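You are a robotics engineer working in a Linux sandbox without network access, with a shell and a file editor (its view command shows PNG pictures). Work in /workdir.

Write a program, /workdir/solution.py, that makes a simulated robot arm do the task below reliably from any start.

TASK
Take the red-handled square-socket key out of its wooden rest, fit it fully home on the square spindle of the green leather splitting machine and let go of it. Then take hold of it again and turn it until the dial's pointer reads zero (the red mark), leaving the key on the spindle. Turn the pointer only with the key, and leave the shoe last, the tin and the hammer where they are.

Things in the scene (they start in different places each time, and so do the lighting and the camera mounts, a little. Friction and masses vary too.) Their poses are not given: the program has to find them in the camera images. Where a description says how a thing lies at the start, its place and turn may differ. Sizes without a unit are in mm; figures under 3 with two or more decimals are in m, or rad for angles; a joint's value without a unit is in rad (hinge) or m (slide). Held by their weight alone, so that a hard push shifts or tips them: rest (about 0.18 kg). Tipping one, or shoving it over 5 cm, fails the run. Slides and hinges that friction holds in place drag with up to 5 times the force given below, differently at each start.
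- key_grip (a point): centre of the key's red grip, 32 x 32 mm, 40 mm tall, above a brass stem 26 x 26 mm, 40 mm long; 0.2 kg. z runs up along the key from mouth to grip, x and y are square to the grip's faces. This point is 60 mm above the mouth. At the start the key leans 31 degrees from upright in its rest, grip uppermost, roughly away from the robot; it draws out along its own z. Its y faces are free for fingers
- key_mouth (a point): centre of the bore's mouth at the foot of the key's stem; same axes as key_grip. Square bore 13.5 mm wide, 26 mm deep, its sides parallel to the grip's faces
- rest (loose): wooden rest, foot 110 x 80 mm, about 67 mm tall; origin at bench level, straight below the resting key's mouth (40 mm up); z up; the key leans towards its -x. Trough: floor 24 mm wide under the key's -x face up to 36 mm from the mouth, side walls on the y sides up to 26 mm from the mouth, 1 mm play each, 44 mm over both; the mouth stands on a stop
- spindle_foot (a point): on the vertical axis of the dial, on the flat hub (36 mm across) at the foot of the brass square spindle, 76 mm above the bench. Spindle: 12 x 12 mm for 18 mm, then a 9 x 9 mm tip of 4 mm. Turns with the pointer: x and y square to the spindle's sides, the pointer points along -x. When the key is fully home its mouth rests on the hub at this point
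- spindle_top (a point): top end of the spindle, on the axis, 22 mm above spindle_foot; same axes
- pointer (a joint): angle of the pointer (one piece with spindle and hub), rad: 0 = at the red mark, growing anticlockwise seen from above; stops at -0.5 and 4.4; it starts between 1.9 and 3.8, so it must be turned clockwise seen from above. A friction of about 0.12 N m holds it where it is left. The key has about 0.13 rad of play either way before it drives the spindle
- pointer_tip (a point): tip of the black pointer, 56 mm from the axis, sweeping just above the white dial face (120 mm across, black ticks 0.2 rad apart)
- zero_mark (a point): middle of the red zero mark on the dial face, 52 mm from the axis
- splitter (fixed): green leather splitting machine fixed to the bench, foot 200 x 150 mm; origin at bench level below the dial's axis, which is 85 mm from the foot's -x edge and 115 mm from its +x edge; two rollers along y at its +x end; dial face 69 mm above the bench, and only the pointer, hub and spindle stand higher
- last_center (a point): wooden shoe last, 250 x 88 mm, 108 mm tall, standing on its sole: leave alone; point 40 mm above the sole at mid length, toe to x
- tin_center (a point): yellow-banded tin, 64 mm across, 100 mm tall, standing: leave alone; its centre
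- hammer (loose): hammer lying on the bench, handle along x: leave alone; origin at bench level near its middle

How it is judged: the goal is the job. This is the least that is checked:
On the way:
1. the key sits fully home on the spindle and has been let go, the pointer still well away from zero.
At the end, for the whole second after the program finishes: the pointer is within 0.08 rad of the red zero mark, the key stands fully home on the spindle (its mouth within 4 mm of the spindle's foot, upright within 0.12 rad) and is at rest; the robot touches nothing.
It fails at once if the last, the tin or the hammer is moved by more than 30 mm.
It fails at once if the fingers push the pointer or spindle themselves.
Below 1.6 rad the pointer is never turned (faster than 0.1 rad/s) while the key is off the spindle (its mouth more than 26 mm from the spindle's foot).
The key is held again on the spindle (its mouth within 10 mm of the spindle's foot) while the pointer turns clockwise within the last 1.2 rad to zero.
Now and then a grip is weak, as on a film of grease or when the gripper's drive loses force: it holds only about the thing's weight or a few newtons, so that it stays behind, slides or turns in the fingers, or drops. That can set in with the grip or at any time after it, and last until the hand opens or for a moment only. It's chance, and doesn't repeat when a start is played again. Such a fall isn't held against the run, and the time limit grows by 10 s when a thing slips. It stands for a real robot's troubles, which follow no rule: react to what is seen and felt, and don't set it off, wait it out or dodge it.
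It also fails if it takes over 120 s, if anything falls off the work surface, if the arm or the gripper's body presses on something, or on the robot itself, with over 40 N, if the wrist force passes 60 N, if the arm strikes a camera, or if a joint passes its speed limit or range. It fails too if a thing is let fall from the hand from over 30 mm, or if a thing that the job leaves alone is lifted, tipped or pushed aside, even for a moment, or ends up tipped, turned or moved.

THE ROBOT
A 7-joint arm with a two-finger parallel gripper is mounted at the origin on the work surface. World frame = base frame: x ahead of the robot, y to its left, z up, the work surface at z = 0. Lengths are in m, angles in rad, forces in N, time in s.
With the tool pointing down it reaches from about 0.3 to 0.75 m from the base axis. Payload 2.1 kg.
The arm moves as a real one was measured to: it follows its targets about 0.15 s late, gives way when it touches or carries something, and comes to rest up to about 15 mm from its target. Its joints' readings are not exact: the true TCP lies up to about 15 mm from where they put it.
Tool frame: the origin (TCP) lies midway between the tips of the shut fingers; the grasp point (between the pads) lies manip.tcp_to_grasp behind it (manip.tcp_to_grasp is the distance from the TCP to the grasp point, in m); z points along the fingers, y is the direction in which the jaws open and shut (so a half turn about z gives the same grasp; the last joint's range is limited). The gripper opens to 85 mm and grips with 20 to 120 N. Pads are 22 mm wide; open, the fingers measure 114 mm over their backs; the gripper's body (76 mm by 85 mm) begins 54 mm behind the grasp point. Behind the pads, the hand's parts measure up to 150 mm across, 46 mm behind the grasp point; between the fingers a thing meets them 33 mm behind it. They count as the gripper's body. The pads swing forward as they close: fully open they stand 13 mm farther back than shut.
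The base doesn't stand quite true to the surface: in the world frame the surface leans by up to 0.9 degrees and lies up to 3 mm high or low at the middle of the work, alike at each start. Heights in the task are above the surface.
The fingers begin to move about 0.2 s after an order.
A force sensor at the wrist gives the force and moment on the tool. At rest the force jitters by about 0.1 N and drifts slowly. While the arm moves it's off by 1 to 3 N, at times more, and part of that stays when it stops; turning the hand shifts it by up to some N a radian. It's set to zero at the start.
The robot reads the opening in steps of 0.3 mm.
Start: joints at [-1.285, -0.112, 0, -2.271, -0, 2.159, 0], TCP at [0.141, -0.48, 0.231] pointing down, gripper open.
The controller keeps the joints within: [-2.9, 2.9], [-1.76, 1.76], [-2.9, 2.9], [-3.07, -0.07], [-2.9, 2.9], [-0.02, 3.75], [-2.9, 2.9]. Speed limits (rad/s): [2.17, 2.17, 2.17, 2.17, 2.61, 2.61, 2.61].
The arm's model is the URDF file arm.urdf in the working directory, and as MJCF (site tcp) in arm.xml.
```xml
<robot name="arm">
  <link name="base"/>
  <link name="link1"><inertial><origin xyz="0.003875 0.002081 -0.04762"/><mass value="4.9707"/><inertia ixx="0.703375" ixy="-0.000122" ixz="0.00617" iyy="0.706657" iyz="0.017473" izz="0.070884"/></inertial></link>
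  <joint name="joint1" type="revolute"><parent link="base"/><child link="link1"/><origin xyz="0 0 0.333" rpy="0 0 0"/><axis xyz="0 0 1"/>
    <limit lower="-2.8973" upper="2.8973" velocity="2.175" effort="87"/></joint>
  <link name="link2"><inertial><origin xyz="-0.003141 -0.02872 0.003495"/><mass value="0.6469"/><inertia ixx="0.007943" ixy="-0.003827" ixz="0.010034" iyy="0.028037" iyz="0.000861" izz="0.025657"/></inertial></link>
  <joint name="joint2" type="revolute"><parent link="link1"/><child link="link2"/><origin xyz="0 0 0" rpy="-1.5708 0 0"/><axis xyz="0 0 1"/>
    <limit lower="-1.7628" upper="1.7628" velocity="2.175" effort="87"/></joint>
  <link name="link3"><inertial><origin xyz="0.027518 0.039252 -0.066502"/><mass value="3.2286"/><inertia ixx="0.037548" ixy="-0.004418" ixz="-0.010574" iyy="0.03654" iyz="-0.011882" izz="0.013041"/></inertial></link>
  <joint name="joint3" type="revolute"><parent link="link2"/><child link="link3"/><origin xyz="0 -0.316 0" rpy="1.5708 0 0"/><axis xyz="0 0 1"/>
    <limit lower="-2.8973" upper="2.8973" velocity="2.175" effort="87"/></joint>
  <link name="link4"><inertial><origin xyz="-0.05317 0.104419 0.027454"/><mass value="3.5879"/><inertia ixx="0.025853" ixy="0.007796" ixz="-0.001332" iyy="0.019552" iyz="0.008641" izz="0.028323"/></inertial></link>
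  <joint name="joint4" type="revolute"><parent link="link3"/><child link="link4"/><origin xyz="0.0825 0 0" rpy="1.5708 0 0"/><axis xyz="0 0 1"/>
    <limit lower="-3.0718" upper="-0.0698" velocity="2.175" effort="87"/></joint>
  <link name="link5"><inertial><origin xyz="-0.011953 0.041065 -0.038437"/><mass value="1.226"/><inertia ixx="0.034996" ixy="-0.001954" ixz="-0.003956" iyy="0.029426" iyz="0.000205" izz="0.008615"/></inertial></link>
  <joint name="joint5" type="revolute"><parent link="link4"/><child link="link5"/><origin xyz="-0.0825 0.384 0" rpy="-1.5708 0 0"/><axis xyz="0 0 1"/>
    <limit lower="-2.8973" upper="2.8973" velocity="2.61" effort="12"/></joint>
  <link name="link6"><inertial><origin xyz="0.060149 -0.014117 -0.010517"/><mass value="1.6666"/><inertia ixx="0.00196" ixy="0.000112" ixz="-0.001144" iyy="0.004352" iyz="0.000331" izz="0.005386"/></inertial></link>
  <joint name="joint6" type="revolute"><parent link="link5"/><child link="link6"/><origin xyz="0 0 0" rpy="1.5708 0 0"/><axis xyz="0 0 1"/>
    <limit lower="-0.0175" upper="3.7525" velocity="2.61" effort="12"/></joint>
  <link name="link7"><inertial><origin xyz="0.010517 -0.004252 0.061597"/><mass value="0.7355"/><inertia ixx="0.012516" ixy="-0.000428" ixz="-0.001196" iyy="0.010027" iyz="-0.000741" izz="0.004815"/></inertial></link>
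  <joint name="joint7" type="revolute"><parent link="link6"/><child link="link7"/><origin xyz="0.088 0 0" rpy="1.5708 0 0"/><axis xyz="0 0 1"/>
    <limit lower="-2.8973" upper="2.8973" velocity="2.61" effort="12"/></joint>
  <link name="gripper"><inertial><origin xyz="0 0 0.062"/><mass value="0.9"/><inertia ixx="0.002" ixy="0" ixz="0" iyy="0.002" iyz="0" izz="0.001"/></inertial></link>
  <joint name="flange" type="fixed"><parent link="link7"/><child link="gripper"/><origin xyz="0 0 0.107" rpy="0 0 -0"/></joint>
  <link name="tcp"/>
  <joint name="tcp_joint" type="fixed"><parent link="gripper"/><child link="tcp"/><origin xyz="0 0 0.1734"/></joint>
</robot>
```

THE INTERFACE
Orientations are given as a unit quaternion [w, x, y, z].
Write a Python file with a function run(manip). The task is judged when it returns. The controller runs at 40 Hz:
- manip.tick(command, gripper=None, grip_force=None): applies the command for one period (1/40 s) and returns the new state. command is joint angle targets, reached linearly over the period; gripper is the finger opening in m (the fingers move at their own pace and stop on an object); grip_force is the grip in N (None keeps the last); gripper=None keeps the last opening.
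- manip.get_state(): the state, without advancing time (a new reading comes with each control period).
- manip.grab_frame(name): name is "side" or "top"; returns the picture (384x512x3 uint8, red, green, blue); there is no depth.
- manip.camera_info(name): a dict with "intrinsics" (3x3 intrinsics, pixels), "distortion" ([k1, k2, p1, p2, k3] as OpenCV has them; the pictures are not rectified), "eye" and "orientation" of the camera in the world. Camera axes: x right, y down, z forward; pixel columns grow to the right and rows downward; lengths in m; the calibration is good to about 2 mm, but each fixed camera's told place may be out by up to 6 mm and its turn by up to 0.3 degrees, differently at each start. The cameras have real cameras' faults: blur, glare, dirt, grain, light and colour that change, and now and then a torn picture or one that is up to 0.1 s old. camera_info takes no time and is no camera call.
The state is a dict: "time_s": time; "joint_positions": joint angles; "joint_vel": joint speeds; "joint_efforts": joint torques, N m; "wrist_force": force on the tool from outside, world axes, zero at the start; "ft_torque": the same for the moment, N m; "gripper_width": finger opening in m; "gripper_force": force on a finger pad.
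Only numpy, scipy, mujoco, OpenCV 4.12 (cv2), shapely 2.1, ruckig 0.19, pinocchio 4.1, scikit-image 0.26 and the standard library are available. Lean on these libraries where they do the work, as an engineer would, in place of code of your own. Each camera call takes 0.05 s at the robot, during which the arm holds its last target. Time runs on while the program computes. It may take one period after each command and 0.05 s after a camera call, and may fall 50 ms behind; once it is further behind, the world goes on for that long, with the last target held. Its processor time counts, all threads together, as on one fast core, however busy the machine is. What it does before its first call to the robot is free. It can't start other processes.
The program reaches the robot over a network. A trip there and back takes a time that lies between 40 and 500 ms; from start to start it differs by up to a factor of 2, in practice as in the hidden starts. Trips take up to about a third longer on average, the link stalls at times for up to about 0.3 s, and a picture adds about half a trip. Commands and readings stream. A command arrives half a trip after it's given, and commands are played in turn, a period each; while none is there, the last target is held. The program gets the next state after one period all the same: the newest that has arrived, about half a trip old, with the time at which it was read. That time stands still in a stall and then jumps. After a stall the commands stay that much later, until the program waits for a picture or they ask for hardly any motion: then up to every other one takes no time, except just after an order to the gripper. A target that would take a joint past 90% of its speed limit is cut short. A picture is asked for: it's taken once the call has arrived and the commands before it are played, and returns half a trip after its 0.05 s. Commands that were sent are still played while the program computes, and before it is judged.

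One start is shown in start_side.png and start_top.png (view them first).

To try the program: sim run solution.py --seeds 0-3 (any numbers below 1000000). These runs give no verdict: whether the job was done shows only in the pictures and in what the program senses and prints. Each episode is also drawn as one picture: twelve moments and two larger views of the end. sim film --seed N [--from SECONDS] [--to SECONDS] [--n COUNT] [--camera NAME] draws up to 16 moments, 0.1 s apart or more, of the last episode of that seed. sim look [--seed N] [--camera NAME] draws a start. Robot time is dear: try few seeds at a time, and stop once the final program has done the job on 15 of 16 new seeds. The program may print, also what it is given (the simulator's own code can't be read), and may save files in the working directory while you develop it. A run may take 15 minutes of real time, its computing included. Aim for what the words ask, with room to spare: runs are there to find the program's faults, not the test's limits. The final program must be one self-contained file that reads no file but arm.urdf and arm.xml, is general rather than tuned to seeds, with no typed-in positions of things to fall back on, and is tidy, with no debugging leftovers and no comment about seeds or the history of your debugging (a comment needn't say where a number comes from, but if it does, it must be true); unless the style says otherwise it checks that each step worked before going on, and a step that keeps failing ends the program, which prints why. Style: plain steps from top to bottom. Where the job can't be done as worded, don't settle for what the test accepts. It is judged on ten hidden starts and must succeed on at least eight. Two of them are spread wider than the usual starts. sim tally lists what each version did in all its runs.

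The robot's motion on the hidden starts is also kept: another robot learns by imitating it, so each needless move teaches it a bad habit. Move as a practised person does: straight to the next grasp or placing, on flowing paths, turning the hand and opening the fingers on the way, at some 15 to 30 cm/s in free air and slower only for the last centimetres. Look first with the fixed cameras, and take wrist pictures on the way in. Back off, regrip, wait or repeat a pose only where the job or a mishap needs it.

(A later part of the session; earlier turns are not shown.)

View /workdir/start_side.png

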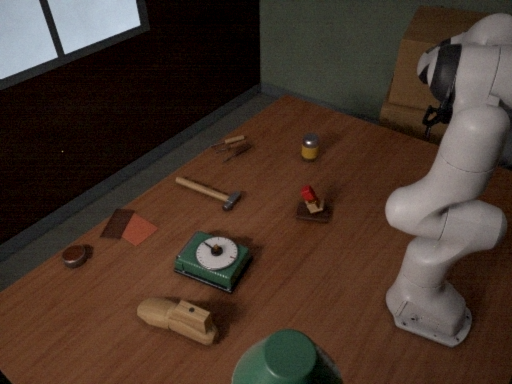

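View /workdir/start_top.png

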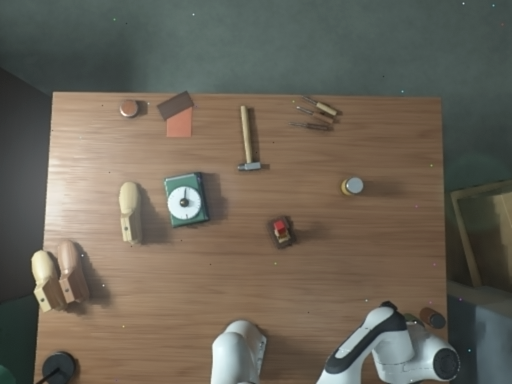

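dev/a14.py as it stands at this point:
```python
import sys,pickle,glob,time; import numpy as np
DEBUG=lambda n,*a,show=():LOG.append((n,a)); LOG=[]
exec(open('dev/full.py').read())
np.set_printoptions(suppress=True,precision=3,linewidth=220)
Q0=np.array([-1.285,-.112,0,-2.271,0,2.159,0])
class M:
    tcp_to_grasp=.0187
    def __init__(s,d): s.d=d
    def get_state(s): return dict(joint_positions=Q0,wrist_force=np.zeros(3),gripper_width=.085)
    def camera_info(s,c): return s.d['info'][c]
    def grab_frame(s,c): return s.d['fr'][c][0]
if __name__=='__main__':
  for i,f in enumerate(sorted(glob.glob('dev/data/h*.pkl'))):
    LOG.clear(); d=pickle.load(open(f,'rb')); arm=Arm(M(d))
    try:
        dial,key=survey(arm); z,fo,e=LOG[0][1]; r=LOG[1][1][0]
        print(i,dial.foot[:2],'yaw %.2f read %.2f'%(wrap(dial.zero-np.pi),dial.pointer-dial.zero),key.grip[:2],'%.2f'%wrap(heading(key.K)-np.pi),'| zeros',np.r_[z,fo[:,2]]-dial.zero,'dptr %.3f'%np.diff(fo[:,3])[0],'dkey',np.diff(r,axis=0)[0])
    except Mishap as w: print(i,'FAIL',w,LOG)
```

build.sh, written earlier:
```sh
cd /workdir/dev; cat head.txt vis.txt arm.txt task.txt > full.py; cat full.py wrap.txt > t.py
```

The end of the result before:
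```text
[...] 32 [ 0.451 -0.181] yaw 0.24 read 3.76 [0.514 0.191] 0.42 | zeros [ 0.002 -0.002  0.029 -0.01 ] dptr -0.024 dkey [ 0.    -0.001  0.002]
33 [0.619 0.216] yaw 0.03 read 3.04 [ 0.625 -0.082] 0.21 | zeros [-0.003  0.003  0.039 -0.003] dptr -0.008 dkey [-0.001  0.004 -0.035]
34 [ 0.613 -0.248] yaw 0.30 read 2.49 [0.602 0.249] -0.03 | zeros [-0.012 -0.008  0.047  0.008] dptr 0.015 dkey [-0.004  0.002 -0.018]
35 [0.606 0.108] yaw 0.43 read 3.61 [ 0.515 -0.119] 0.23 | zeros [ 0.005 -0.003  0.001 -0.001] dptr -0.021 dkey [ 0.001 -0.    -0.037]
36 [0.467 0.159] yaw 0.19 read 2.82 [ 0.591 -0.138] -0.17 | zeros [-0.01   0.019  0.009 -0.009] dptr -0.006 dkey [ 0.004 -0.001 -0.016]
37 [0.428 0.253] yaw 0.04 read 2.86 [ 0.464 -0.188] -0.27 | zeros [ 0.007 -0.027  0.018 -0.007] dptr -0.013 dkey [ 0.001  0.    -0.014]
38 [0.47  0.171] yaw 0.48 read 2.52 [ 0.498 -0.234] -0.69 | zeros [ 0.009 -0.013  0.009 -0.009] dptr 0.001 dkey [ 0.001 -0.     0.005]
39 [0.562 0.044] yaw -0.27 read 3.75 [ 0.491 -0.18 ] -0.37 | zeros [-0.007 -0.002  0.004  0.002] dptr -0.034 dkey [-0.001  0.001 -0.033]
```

```bash
cd /workdir; cat > dev/a15.py <<'E'
import sys; sys.path.insert(0,'dev')
from a14 import *
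from multiprocessing import Pool
d=pickle.load(open(sorted(glob.glob('dev/data/h*.pkl'))[0],'rb')); cams=[Camera(d['info'][c]) for c in('side','top')]
def one(seed):
    r=np.random.default_rng(seed); sg=r.choice([-1,1]); arm=Arm(M(d)); tr=[]
    def step(q,push=None): tr.append(q); arm.q=q; arm.state=dict(joint_positions=q,gripper_width=.031,gripper_force=80,time_s=len(tr)*DT,ft_torque=np.zeros(3))
    arm.step=step; z=np.pi+r.uniform(-1,1)
    dial=Dial(np.array([r.uniform(.37,.66),sg*r.uniform(.03,.33),.076]),z,z+r.uniform(1.9,3.8),0,cams,None)
    key=Key(np.array([r.uniform(.4,.73),-sg*r.uniform(.03,.34),RESTING_GRIP_HEIGHT]),rot_z(np.pi+r.uniform(-1.1,1.1))@rot_y(-REST_LEAN),True,cams,None); LOG.clear()
    try:
        K,p,R,way=plan_grasp(arm,key,dial,key); arm.move(*[(q,FAST) for q in way]); z1=min(arm.pose(q)[0][2] for q in tr[:-30]); arm.move((arm.solve(p,R),NEAR))
        hold=Hold(R.T@(-.062*K[:,2]),R.T@K,np.zeros(3),None); n=len(tr); K2=carry_key(arm,hold,dial); m=np.array([hold.key_pose(*arm.pose(q))[0] for q in tr[n:]]); far=np.linalg.norm(m[:,:2]-m[0,:2],axis=1)>.07
        z2=m[far,2].min() if far.any() else .2; dev=np.linalg.norm(np.diff(m,axis=0),axis=1).sum()-np.linalg.norm(m[-1]-m[0]); tc=(len(tr)-n)*DT
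        arm.move((arm.solve(*hold.hand_pose(dial.foot,K2)),.05)); qi=arm.q; n=len(tr); st=dial.zero-dial.pointer
        take_hold_upright(arm,dial.foot,dial.pointer,st-KEY_PLAY); sw=max(np.linalg.norm(arm.pose(q)[0]-dial.foot-.062*UP) for q in tr[n:]); dq=abs(arm.q[6]-qi[6]); left=turn_key(arm,1.008*st-KEY_PLAY); lift(arm,.07)
        low=min((lambda b:(b[:,2]-b[:,3]).min())(arm.balls(q)) for q in tr[::4])
        return np.r_[dial.foot[:2],key.grip[:2],z1,z2,dev,tc,LOG[0][1][1:],abs(qi[5]-np.pi),sw,dq,left,low,abs(np.diff(tr,axis=0)).max()*40,np.arccos(-(R.T@K)[2,2])]
    except Mishap as w: print(seed,w,dial.foot,key.grip,len(tr))
if __name__=='__main__':
    with Pool(4) as P: o=np.array([x for x in P.map(one,range(400)) if x is not None])
    print(len(o))
    for n,c in zip('z_in z_mouth detour t_carry side top sing swing_dev dq7 left low qd slant'.split(),o[:,4:].T): print(n,np.percentile(c,[0,2,10,50,90,98,100]))
E
OMP_NUM_THREADS=1 python dev/a15.py
```

```bash
cd /workdir; sh dev/build.sh; sed -n '/the steps/,$p' dev/full.py
```

```text
42 the arm cannot reach [ 0.619 -0.239  0.202] [ 0.619 -0.239  0.076] [0.722 0.266 0.091] 220
399
z_in [0.185 0.186 0.187 0.192 0.199 0.203 0.206]
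z_mouth [0.12 0.12 0.12 0.12 0.12 0.12 0.12]
detour [0.067 0.071 0.079 0.091 0.111 0.126 0.208]
t_carry [1.925 2.149 2.445 3.    3.6   3.801 4.125]
side [0.077 0.082 0.088 0.103 0.109 0.11  0.11 ]
top [-0.057 -0.042 -0.031  0.02   0.047  0.057  0.062]
sing [0.199 0.326 0.459 0.859 1.345 1.573 1.73 ]
swing_dev [0.001 0.001 0.001 0.002 0.003 0.003 0.003]
dq7 [0.    0.02  0.18  0.506 0.806 0.971 1.059]
left [0. 0. 0. 0. 0. 0. 0.]
low [0.184 0.184 0.184 0.184 0.184 0.184 0.184]
qd [1.275 1.275 1.275 1.5   1.5   1.5   1.5  ]
slant [0.698 0.698 0.698 0.698 0.698 0.698 0.698]
```

```text
# ---------------------------------------------------------------- the steps

FAST, NEAR, SLOW = 0.28, 0.10, 0.016        # hand speeds, m/s
YIELD = np.zeros(3)                         # a push of nothing: the hand gives way to what it touches
SETTLE = 0.2                                # s for the arm to come to rest before a picture
OPEN, READY, NARROW = 0.085, 0.068, 0.054   # finger openings: to turn about the key, to pick it, if it fell
GRIP_FORCE = 80
GRIP_GIVE = 0.22                            # rad per N m by which the pointer trails the wrist
GRASP_FROM_MOUTH = 0.062
HOVER = 0.022                               # of the key's mouth over the spindle, for the look
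CLUTTER_HEIGHT = 0.115                      # the last and the tin stay below this
TOLERANCE = 0.03                            # of the pointer, rad


@dataclass
class Hold:
    """How the key sits in the hand, in the tool frame."""
    mouth: np.ndarray
    K: np.ndarray
    shift: np.ndarray       # where the cameras see the hand, less where the joint readings put it
    rise: np.ndarray        # see locate_held_key

    def hand_pose(self, mouth, K):
        R = K @ self.K.T
        return mouth - R @ self.mouth, R

    def key_pose(self, p, R):
        return p + R @ self.mouth, R @ self.K

    def reach(self):
        """From the grip's centre to the grasp point, in the key's frame."""
        return -self.K.T @ self.mouth - GRIP_FROM_MOUTH * UP


def attempt(step, *arguments):
    """Try a step up to three times."""
    for _ in range(2):
        try:
            return step(*arguments)
        except Mishap as why:
            print(f"{step.__name__} again: {why}")
    return step(*arguments)


def holds_key(arm):
    return 0.024 < arm.width() < 0.036


def holds_firmly(arm):
    return holds_key(arm) and arm.state["gripper_force"] > 0.6 * GRIP_FORCE


def grip(arm):
    arm.fingers = dict(gripper=0.0, grip_force=GRIP_FORCE)
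    arm.hold(2.0, YIELD, until=lambda: arm.width() < 0.05)
    closing = arm.state["time_s"]
    arm.hold(1.0, YIELD, until=lambda: holds_firmly(arm) or arm.state["time_s"] > closing + 0.5)
    if not holds_firmly(arm):
        width = arm.width()
        release(arm)
        raise Mishap(f"no firm grip, with the fingers {1000 * width:.0f} mm apart")


def release(arm):
    wide = min(max(arm.width(), 0.036) + 0.006, 0.08)
    arm.fingers = dict(gripper=OPEN)
    arm.hold(2.0, YIELD, until=lambda: arm.width() > wide)
    arm.load = 0.0
    if arm.width() <= wide:
        raise Mishap("the fingers do not open")


def lift(arm, height):
    p, R = arm.pose(arm.q)
    arm.move((arm.solve(p + height * UP, R), 0.18))


def posture(arm, p, R, elbow=0.0):
    """Joint angles for a pose, found afresh from an elbow-up posture."""
    bearing = np.arctan2(p[1], p[0])
    wrist = np.clip(wrap(bearing - np.arctan2(R[0, 1], -R[1, 1])), -2.7, 2.7)
    return arm.solve(p, R, [bearing - elbow, 0.3, elbow, -2.0, 0.0, 2.3, wrist])


def survey(arm):
    """Find the dial, its pointer and the key, with the arm still out of the way."""
    cameras = [Camera(arm.manip.camera_info(name)) for name in ("side", "top")]
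    pictures, _ = arm.look("side", "top")
    dial = locate_dial(cameras, pictures)
    rough = find_grip(dial.cameras, pictures, [RESTING_GRIP_HEIGHT])
    return dial, locate_resting_key(dial.cameras, pictures, rough)


def clearance(points, dial, rest):
    """The least distance from the points to the bench, the machine and the key's rest."""
    machine, stand = (dial.foot * [1, 1, 0], dial.zero + np.pi), (rest.grip * [1, 1, 0], heading(rest.K))
    blocks = [(machine, (-85, -75, 0), (115, 75, 67)), (machine, (-57, -57, 0), (57, 57, 77)),
              (machine, (-10, -10, 0), (10, 10, 100)),
              (stand, (-32, -40, 0), (78, 40, 12)), (stand, (0, -22, 0), (55, 22, 67))]
    gaps = [points[:, 2].min() + 0.002]
    for (origin, yaw), low, high in blocks:
        local = 1000 * (points - origin) @ rot_z(yaw)
        gaps.append(np.maximum(low - local, local - high).max(axis=1).min() / 1000)
    return min(gaps)


def plan_grasp(arm, key, dial, rest):
    """The hand comes at the grip aslant, so that both cameras will see the key over the spindle."""
    options = []
    for quarter, slant, flip, rise in product([0] if key.resting else range(4), np.radians([40, 55, 68, 80]),
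                                              [0, np.pi], [0] if key.resting else [0, 0.005, 0.01]):
        K = key.K @ rot_z(quarter * QUARTER)
        R = K @ rot_y(slant + np.pi) @ rot_z(flip)
        p = key.grip + (GRASP_FROM_MOUTH - GRIP_FROM_MOUTH) * K[:, 2] - rise * R[:, 2]
        tilt = np.arccos(np.clip(-R[2, 2], -1, 1))
        if tilt > 0.75:
            continue
        above = p - 0.055 * R[:, 2]
        try:
            q = posture(arm, p, R)
            way_in = [arm.solve(at, R, q) for at in (np.r_[above[:2], max(above[2] + 0.03, 0.17)], above)]
        except OutOfReach:
            continue
        stretched = max(way_in[0][3] + 0.9, 0)
        cost = 3 * stretched + slant + 0.5 * tilt + 40 * rise + 0.15 * abs(q[6]) + 0.3 * (flip > 0) + 2 * abs(R[2, 1])
        if not key.resting:
            faces = np.concatenate([solid for width in (0.032, NARROW) for half in hand_model(p, R, width, p)
                                    for solid in half])
            gap = clearance(np.vstack([faces.reshape(-1, 3), faces.mean(axis=1)]), dial, rest)
            if gap < 0.001:
                continue
            cost += 100 * max(0.005 - gap, 0)
        options.append((cost, K, p, R, way_in))
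    if not options:
        raise OutOfReach("the key lies where the fingers cannot get at it")
    return min(options, key=lambda option: option[0])[1:]


def measure_shift(arm, key):
    (picture,), hand = arm.look("side")
    return locate_hand(key.cameras[0], picture, key.pictures[0], hand) - hand.p


def pick_key(arm, key, dial, rest):
    """Go over the key, see where the hand really is, go down and grip."""
    K, p, R, way_in = plan_grasp(arm, key, dial, rest)
    arm.fingers = dict(gripper=READY if key.resting else NARROW)
    arm.move(*[(q, FAST) for q in way_in])
    arm.hold(SETTLE)
    shift = attempt(measure_shift, arm, key)
    free = arm.force()
    if arm.move((arm.solve(p - shift - 0.035 * R[:, 2], R), NEAR), (arm.solve(p - shift, R), 0.08 if key.resting else 0.04),
                blend=0.35, stop=lambda: np.linalg.norm(arm.force() - free) > 8):
        raise Mishap("the fingers met something on the way to the key")
    attempt(grip, arm)
    arm.load = KEY_WEIGHT
    mouth = key.grip - GRIP_FROM_MOUTH * K[:, 2] - shift
    shift_at_dial = shift - BENCH_SLOPE * (dial.foot[1] - key.grip[1]) * UP
    return Hold(R.T @ (mouth - arm.measured()[0]) * [1, 0, 1], R.T @ K, shift_at_dial, K[2, ::2] - [0, 1])


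def line_of_sight(balls, point, eye):
    """How far the arm stays from a camera's ray to a point."""
    return (np.linalg.norm(np.cross(balls[:, :3] - point, unit(eye - point)), axis=1) - balls[:, 3]).min()


def plan_fit(arm, hold, dial):
    """Of the four ways the key fits, the one that is near, leaves the cameras a view and the wrist room."""
    mouth = dial.foot + (SPINDLE_LENGTH + HOVER) * UP - hold.shift
    turn = dial.pointer - dial.zero + KEY_PLAY
    options = []
    for quarter, elbow in product(range(4), [-0.5, 0.0, 0.5]):
        K = rot_z(dial.pointer + quarter * QUARTER)
        try:
            q = posture(arm, *hold.hand_pose(mouth, K), elbow)
            home = arm.solve(*hold.hand_pose(mouth - 0.06 * UP, K), q)
        except OutOfReach:
            continue
        balls = arm.balls(q)
        side = line_of_sight(balls, mouth + 0.04 * UP, dial.cameras[0].eye)
        top = line_of_sight(balls, mouth + 0.08 * UP, dial.cameras[1].eye)
        low = max(CLUTTER_HEIGHT + 0.06 - (balls[:, 2] - balls[:, 3]).min(), 0)
        cramped = sum(np.maximum(0.3 - np.minimum(a - Q_LOW, Q_HIGH - a), 0).sum() for a in (q, home))
        singular = max(0.5 - abs(q[5] - np.pi), 0)
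        cost = (100 * max(0.06 - side, 0) + 50 * np.clip(0.03 - top, 0, 0.04) + 200 * low + 4 * cramped + 6 * singular
                + 0.6 * abs(elbow) + 0.4 * np.linalg.norm(q - arm.q) + 0.8 * max(q[6] + turn - 2.6, 0))
        options.append((cost, K, q, side, top))
    if not options:
        raise OutOfReach("the spindle is out of reach")
    DEBUG('plan', *min(options, key=lambda option: option[0])[2:])
    return min(options, key=lambda option: option[0])[1:3]


def carry_key(arm, hold, dial):
    """Draw the key out and bring it upright over the spindle. Returns its rotation there."""
    K, q = plan_fit(arm, hold, dial)
    p, R = arm.pose(arm.q)
    axis = hold.key_pose(p, R)[1][:, 2]
    out = p + 0.04 * unit(axis[2] * axis + 0.5 * UP)
    clear = np.r_[out[:2], max(out[2], CLUTTER_HEIGHT + 0.07)]
    end, end_R = arm.pose(q)
    q_clear, q_over = arm.solve(clear, R), arm.solve(end + 0.02 * UP, end_R, q)
    midway, midway_R = arm.pose((q_clear + q_over) / 2)
    q_midway = arm.solve(np.r_[midway[:2], end[2] + 0.02], midway_R, (q_clear + q_over) / 2)
    if arm.move((arm.solve(out, R), NEAR), (q_clear, 0.2), (q_midway, FAST), (q_over, FAST), (q, 0.15),
                stop=lambda: not holds_key(arm)):
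        raise Mishap("the key slipped out of the fingers")
    return K


def aim(arm, hold, dial):
    """Measure the key in the hand against the spindle."""
    pictures, hand = arm.look("side", "top")
    mouth, K = hold.key_pose(hand.p + hold.shift, hand.R)
    centre, K, grasp = locate_held_key(dial.cameras, pictures, dial.pictures, hand,
                                       mouth + GRIP_FROM_MOUTH * K[:, 2], K, hold.reach(), hold.rise)
    mouth = centre - GRIP_FROM_MOUTH * K[:, 2]
    return Hold(hand.R.T @ (mouth - grasp), hand.R.T @ K, grasp - hand.p, np.array([0, -1]))


def has_slipped(before, after):
    swing = Rotation.from_matrix(after.K.T @ before.K).magnitude()
    return swing > 0.15 or np.linalg.norm(after.reach() - before.reach()) > 0.015


def regrip_on_dial(arm, hold, dial, K):
    """Stand the key on the dial's face, opposite the pointer, and take a fresh grip on it."""
    spot = dial.foot - 0.042 * rot_z(dial.pointer)[:, 0] + (DIAL_HEIGHT - HUB_HEIGHT) * UP - hold.shift
    arm.move(*[(arm.solve(*hold.hand_pose(spot + height * UP, K)), NEAR) for height in (0.05, 0.014)], pace=0.5)
    free = arm.force()
    arm.move((arm.solve(*hold.hand_pose(spot - 0.006 * UP, K)), SLOW), blend=0.3,
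             stop=lambda: (arm.force(2) - free)[2] > 1.6)
    release(arm)
    R = K @ rot_y(np.radians(40) + np.pi)
    R = max(R, R @ rot_z(np.pi), key=lambda R: R[:, 1] @ arm.pose(arm.q)[1][:, 1])
    swing_about_grip(arm, arm.solve(spot + GRASP_FROM_MOUTH * UP, R))
    attempt(grip, arm)
    arm.load = KEY_WEIGHT
    return Hold(-GRASP_FROM_MOUTH * R[2], R.T @ K, hold.shift, np.zeros(2))


def push_home(arm, hold, dial, K):
    """Lower the key on to the spindle, stir it gently if it catches, and press it home."""
    def joints(mouth):
        return arm.solve(*hold.hand_pose(mouth, K))

    def mouth():
        return hold.key_pose(*arm.measured())[0]

    def pressing():
        return (arm.force(2) - free)[2]

    def stir():
        """A spiral that swells and shrinks; the bore's walls steer its centre towards the spindle's axis."""
        centre, lap = hold.key_pose(*arm.pose(arm.q))[0], deque(maxlen=27)
        inside = top[2] - 0.011
        for tick in range(300):
            if mouth()[2] < inside:
                DEBUG('in', tick * DT, mouth() - top)
                return
            if not holds_firmly(arm):
                raise Mishap("the grip gave way")
            if tick == 20:
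                inside = max(inside, mouth()[2] - 0.006)    # further than from the tip to the shoulder
            t = tick * DT
            lap.append(mouth()[:2])
            centre[2] += 0.15 * (mouth()[2] - centre[2])
            if len(lap) == lap.maxlen:
                centre[:2] += DT * ((np.max(lap, 0) + np.min(lap, 0)) / 2 - centre[:2])
            radius = (0.0036 + 0.0003 * t) * (1 - abs(1 - 2 * (t / 3.1 % 1)))
            outwards, onwards, _ = rot_z(2 * np.pi * tick / lap.maxlen).T
            arm.step(joints(centre + radius * outwards), push=min(t / 0.3, 1) * onwards - 3.5 * UP)
        raise Mishap("the key does not go on the spindle")

    foot = dial.foot - hold.shift
    top = foot + SPINDLE_LENGTH * UP
    free = arm.force(8)
    arm.move((joints(top + 0.012 * UP), 0.04), (joints(top - 0.008 * UP), SLOW), (joints(foot), 0.02), blend=0.3,
             stop=lambda: pressing() > 2 and mouth()[2] < top[2] + 0.005)
    DEBUG('touch', mouth() - top, arm.force(2) - free)
    for _ in range(2):
        stir()
        caught = arm.move((joints(np.r_[mouth()[:2], foot[2] - 0.004]), 0.03), blend=0.3, push=-3.5 * UP,
                          stop=lambda: pressing() > 9 and mouth()[2] > top[2] - 0.011)
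        if not caught:
            arm.hold(SETTLE, push=-3.5 * UP)
            return
    raise Mishap("the key jams on the spindle")


def check_home(arm, hold, dial):
    """See that the key is home. Returns the spindle's foot as the joint readings have it."""
    pictures, hand = arm.look("side")
    K = hold.key_pose(hand.p, hand.R)[1]
    centre, K, grasp = locate_held_key(dial.cameras, pictures, dial.pictures, hand,
                                       dial.foot + GRIP_FROM_MOUTH * K[:, 2], K, hold.reach(), np.zeros(2))
    miss = across_ray(dial.cameras[0], dial.foot) @ (centre - GRIP_FROM_MOUTH * K[:, 2] - dial.foot)
    DEBUG('truth', hold.key_pose(hand.p, hand.R)[0] - dial.foot + hold.shift, hold.shift, hold.reach(), miss, K[:, 2], arm.force())
    if np.linalg.norm(miss) > 0.006 or K[2, 2] < np.cos(0.2):
        raise Mishap("the key is not home")
    return hand.p + centre - grasp - GRIP_FROM_MOUTH * UP


def fit_key(arm, hold, dial):
    """Bring the held key home on the spindle. Returns the spindle's foot as the joint readings have it."""
    K = carry_key(arm, hold, dial)
    for _ in range(4):
        arm.hold(SETTLE)
        before, hold = hold, attempt(aim, arm, hold, dial)
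        if has_slipped(before, hold) or not holds_firmly(arm):
            print("the key is loose in the fingers: taking a fresh grip")
            hold = regrip_on_dial(arm, hold, dial, K)
        else:
            try:
                push_home(arm, hold, dial, K)
                return check_home(arm, hold, dial)
            except Mishap as why:
                print(f"fitting again: {why}")
        hover = dial.foot + (SPINDLE_LENGTH + HOVER) * UP - hold.shift
        mouth = hold.key_pose(*arm.measured())[0]
        arm.move(*[(arm.solve(*hold.hand_pose(np.r_[xy[:2], hover[2]], K)), 0.08) for xy in (mouth, hover)])
        if not holds_key(arm):
            raise Mishap("the key slipped out of the fingers")
    raise Mishap("the key keeps missing the spindle")


def swing_about_grip(arm, q):
    """Go to q with the grasp point on a straight line, so that the open fingers stay clear of the key."""
    start, end = arm.pose(arm.q)[0], arm.pose(q)[0]
    legs = []
    for u in np.linspace(0, 1, 7)[1:]:
        between = arm.q + u * (q - arm.q)
        legs.append((arm.solve(start + u * (end - start), arm.pose(between)[1], between), NEAR))
    arm.move(*legs, pace=0.8)


def find_key_again(arm, dial, rest):
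    """Take the empty hand out of the cameras' way and see where the key has got to."""
    arm.load, arm.fingers = 0.0, dict(gripper=NARROW)
    p, R = arm.pose(arm.q)
    bearing = np.clip(np.arctan2(p[1], p[0]) - 0.6, -1.2, -0.6)
    aside = posture(arm, rot_z(bearing) @ [0.38, 0, 0.28], rot_z(bearing) @ rot_y(np.pi) @ rot_z(np.pi))
    arm.move((arm.solve(np.r_[p[:2], max(p[2], 0.21)], R), 0.15), (aside, FAST))
    arm.hold(SETTLE)
    pictures, _ = arm.look("side", "top")
    rough = find_grip(dial.cameras, pictures, np.arange(0.012, 0.17, 0.008))
    DEBUG('rough', rough)
    if np.linalg.norm(rough - rest.grip) < 0.022:
        return locate_resting_key(dial.cameras, pictures, rough)
    return locate_fallen_key(dial.cameras, pictures, dial.pictures, rough)


def seat_key(arm, dial, rest):
    """Get the key home on the spindle and let go of it. Returns the spindle's foot."""
    key = rest
    for tries_left in (3, 2, 1, 0):
        try:
            foot = fit_key(arm, pick_key(arm, key, dial, rest), dial)
            release(arm)
            return foot
        except Mishap as why:
            if isinstance(why, OutOfReach) or holds_key(arm) or not tries_left:
                raise
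            print(f"looking for the key again: {why}")
            key = attempt(find_key_again, arm, dial, rest)


def take_hold_upright(arm, foot, key_heading, turn):
    """Swing the open hand upright about the grip, with room in the wrist for the turn, and close it."""
    options = []
    for quarter in range(4):
        R = rot_z(key_heading + quarter * QUARTER) @ rot_y(np.pi)
        try:
            q = posture(arm, foot + GRASP_FROM_MOUTH * UP, R, arm.q[2])
        except OutOfReach:
            continue
        options.append((20 * max(abs(q[6] - turn) - 2.6, 0) + abs(q[6] - arm.q[6]), q))
    if not options:
        raise OutOfReach("the key is out of reach from above")
    swing_about_grip(arm, min(options, key=lambda option: option[0])[1])
    attempt(grip, arm)


def look_at_pointer(arm, dial, foot, expected):
    (picture,), hand = arm.look("side")
    hand.p += dial.foot - foot
    return read_pointer(dial, picture, hand, expected)


def turn_key(arm, angle):
    """Turn the hand anticlockwise by an angle, and further by what the grip gives under the load.

    Returns how much of the angle is left if the key twists in the fingers or the wrist runs out of room.
    """
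    goal, free, unloaded, give = arm.q[6] - angle, arm.force(), arm.state["ft_torque"][2], 0.0
    q = np.r_[arm.q[:6], np.clip(goal, -2.68, 2.68)]
    for reference in arm.path([(q, NEAR)], pace=0.85):
        give += 0.06 * (GRIP_GIVE * np.clip(arm.state["ft_torque"][2] - unloaded, -0.7, 0.7) - give)
        arm.step(np.r_[reference[:6], np.clip(reference[6] + give, -2.82, 2.82)], push=-2 * UP)
        if not holds_key(arm) or np.linalg.norm(arm.force() - free) > 30:
            return arm.state["joint_positions"][6] - give - goal
    arm.hold(SETTLE, push=-2 * UP)
    return q[6] - goal


def turn_to_zero(arm, dial, foot, pointer):
    """Take hold of the key, turn it until the pointer is seen at the red mark, and let go."""
    holding = False
    for _ in range(8):
        stroke = dial.zero - pointer
        sense = np.sign(stroke)
        if not holding:
            take_hold_upright(arm, foot, pointer, stroke + sense * KEY_PLAY)
            holding, driving = True, 0
        left = turn_key(arm, 1.008 * stroke + (sense - driving) * KEY_PLAY)
        driving = sense
        DEBUG('turn', stroke, left)
        if sense * left > 0.5:
            pointer = dial.zero - sense * min(abs(left), abs(stroke))
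        else:
            pointer, _ = attempt(look_at_pointer, arm, dial, foot, dial.zero - left)
        if abs(pointer - dial.zero) < TOLERANCE:
            release(arm)
            return pointer
        if left or not holds_firmly(arm):
            print("the turn stopped short: taking a fresh grip")
            release(arm)
            holding = False
    raise Mishap("the pointer will not come to zero")


def run(manip):
    arm = Arm(manip)
    try:
        dial, key = attempt(survey, arm)
        foot = seat_key(arm, dial, key)
        pointer = dial.pointer
        for _ in range(2):
            pointer = turn_to_zero(arm, dial, foot, pointer)
            lift(arm, 0.07)
            pointer, from_home = attempt(look_at_pointer, arm, dial, foot, pointer)
            if abs(pointer - dial.zero) < 1.7 * TOLERANCE and from_home < 0.006:
                print(f"Done: the key is on the spindle and the pointer reads {pointer - dial.zero:+.3f} rad.")
                AUDIT(arm, dial)
                return
        raise Mishap("the key or the pointer did not stay where it was left")
    except Mishap as why:
        print(f"Giving up: {why}.")
```

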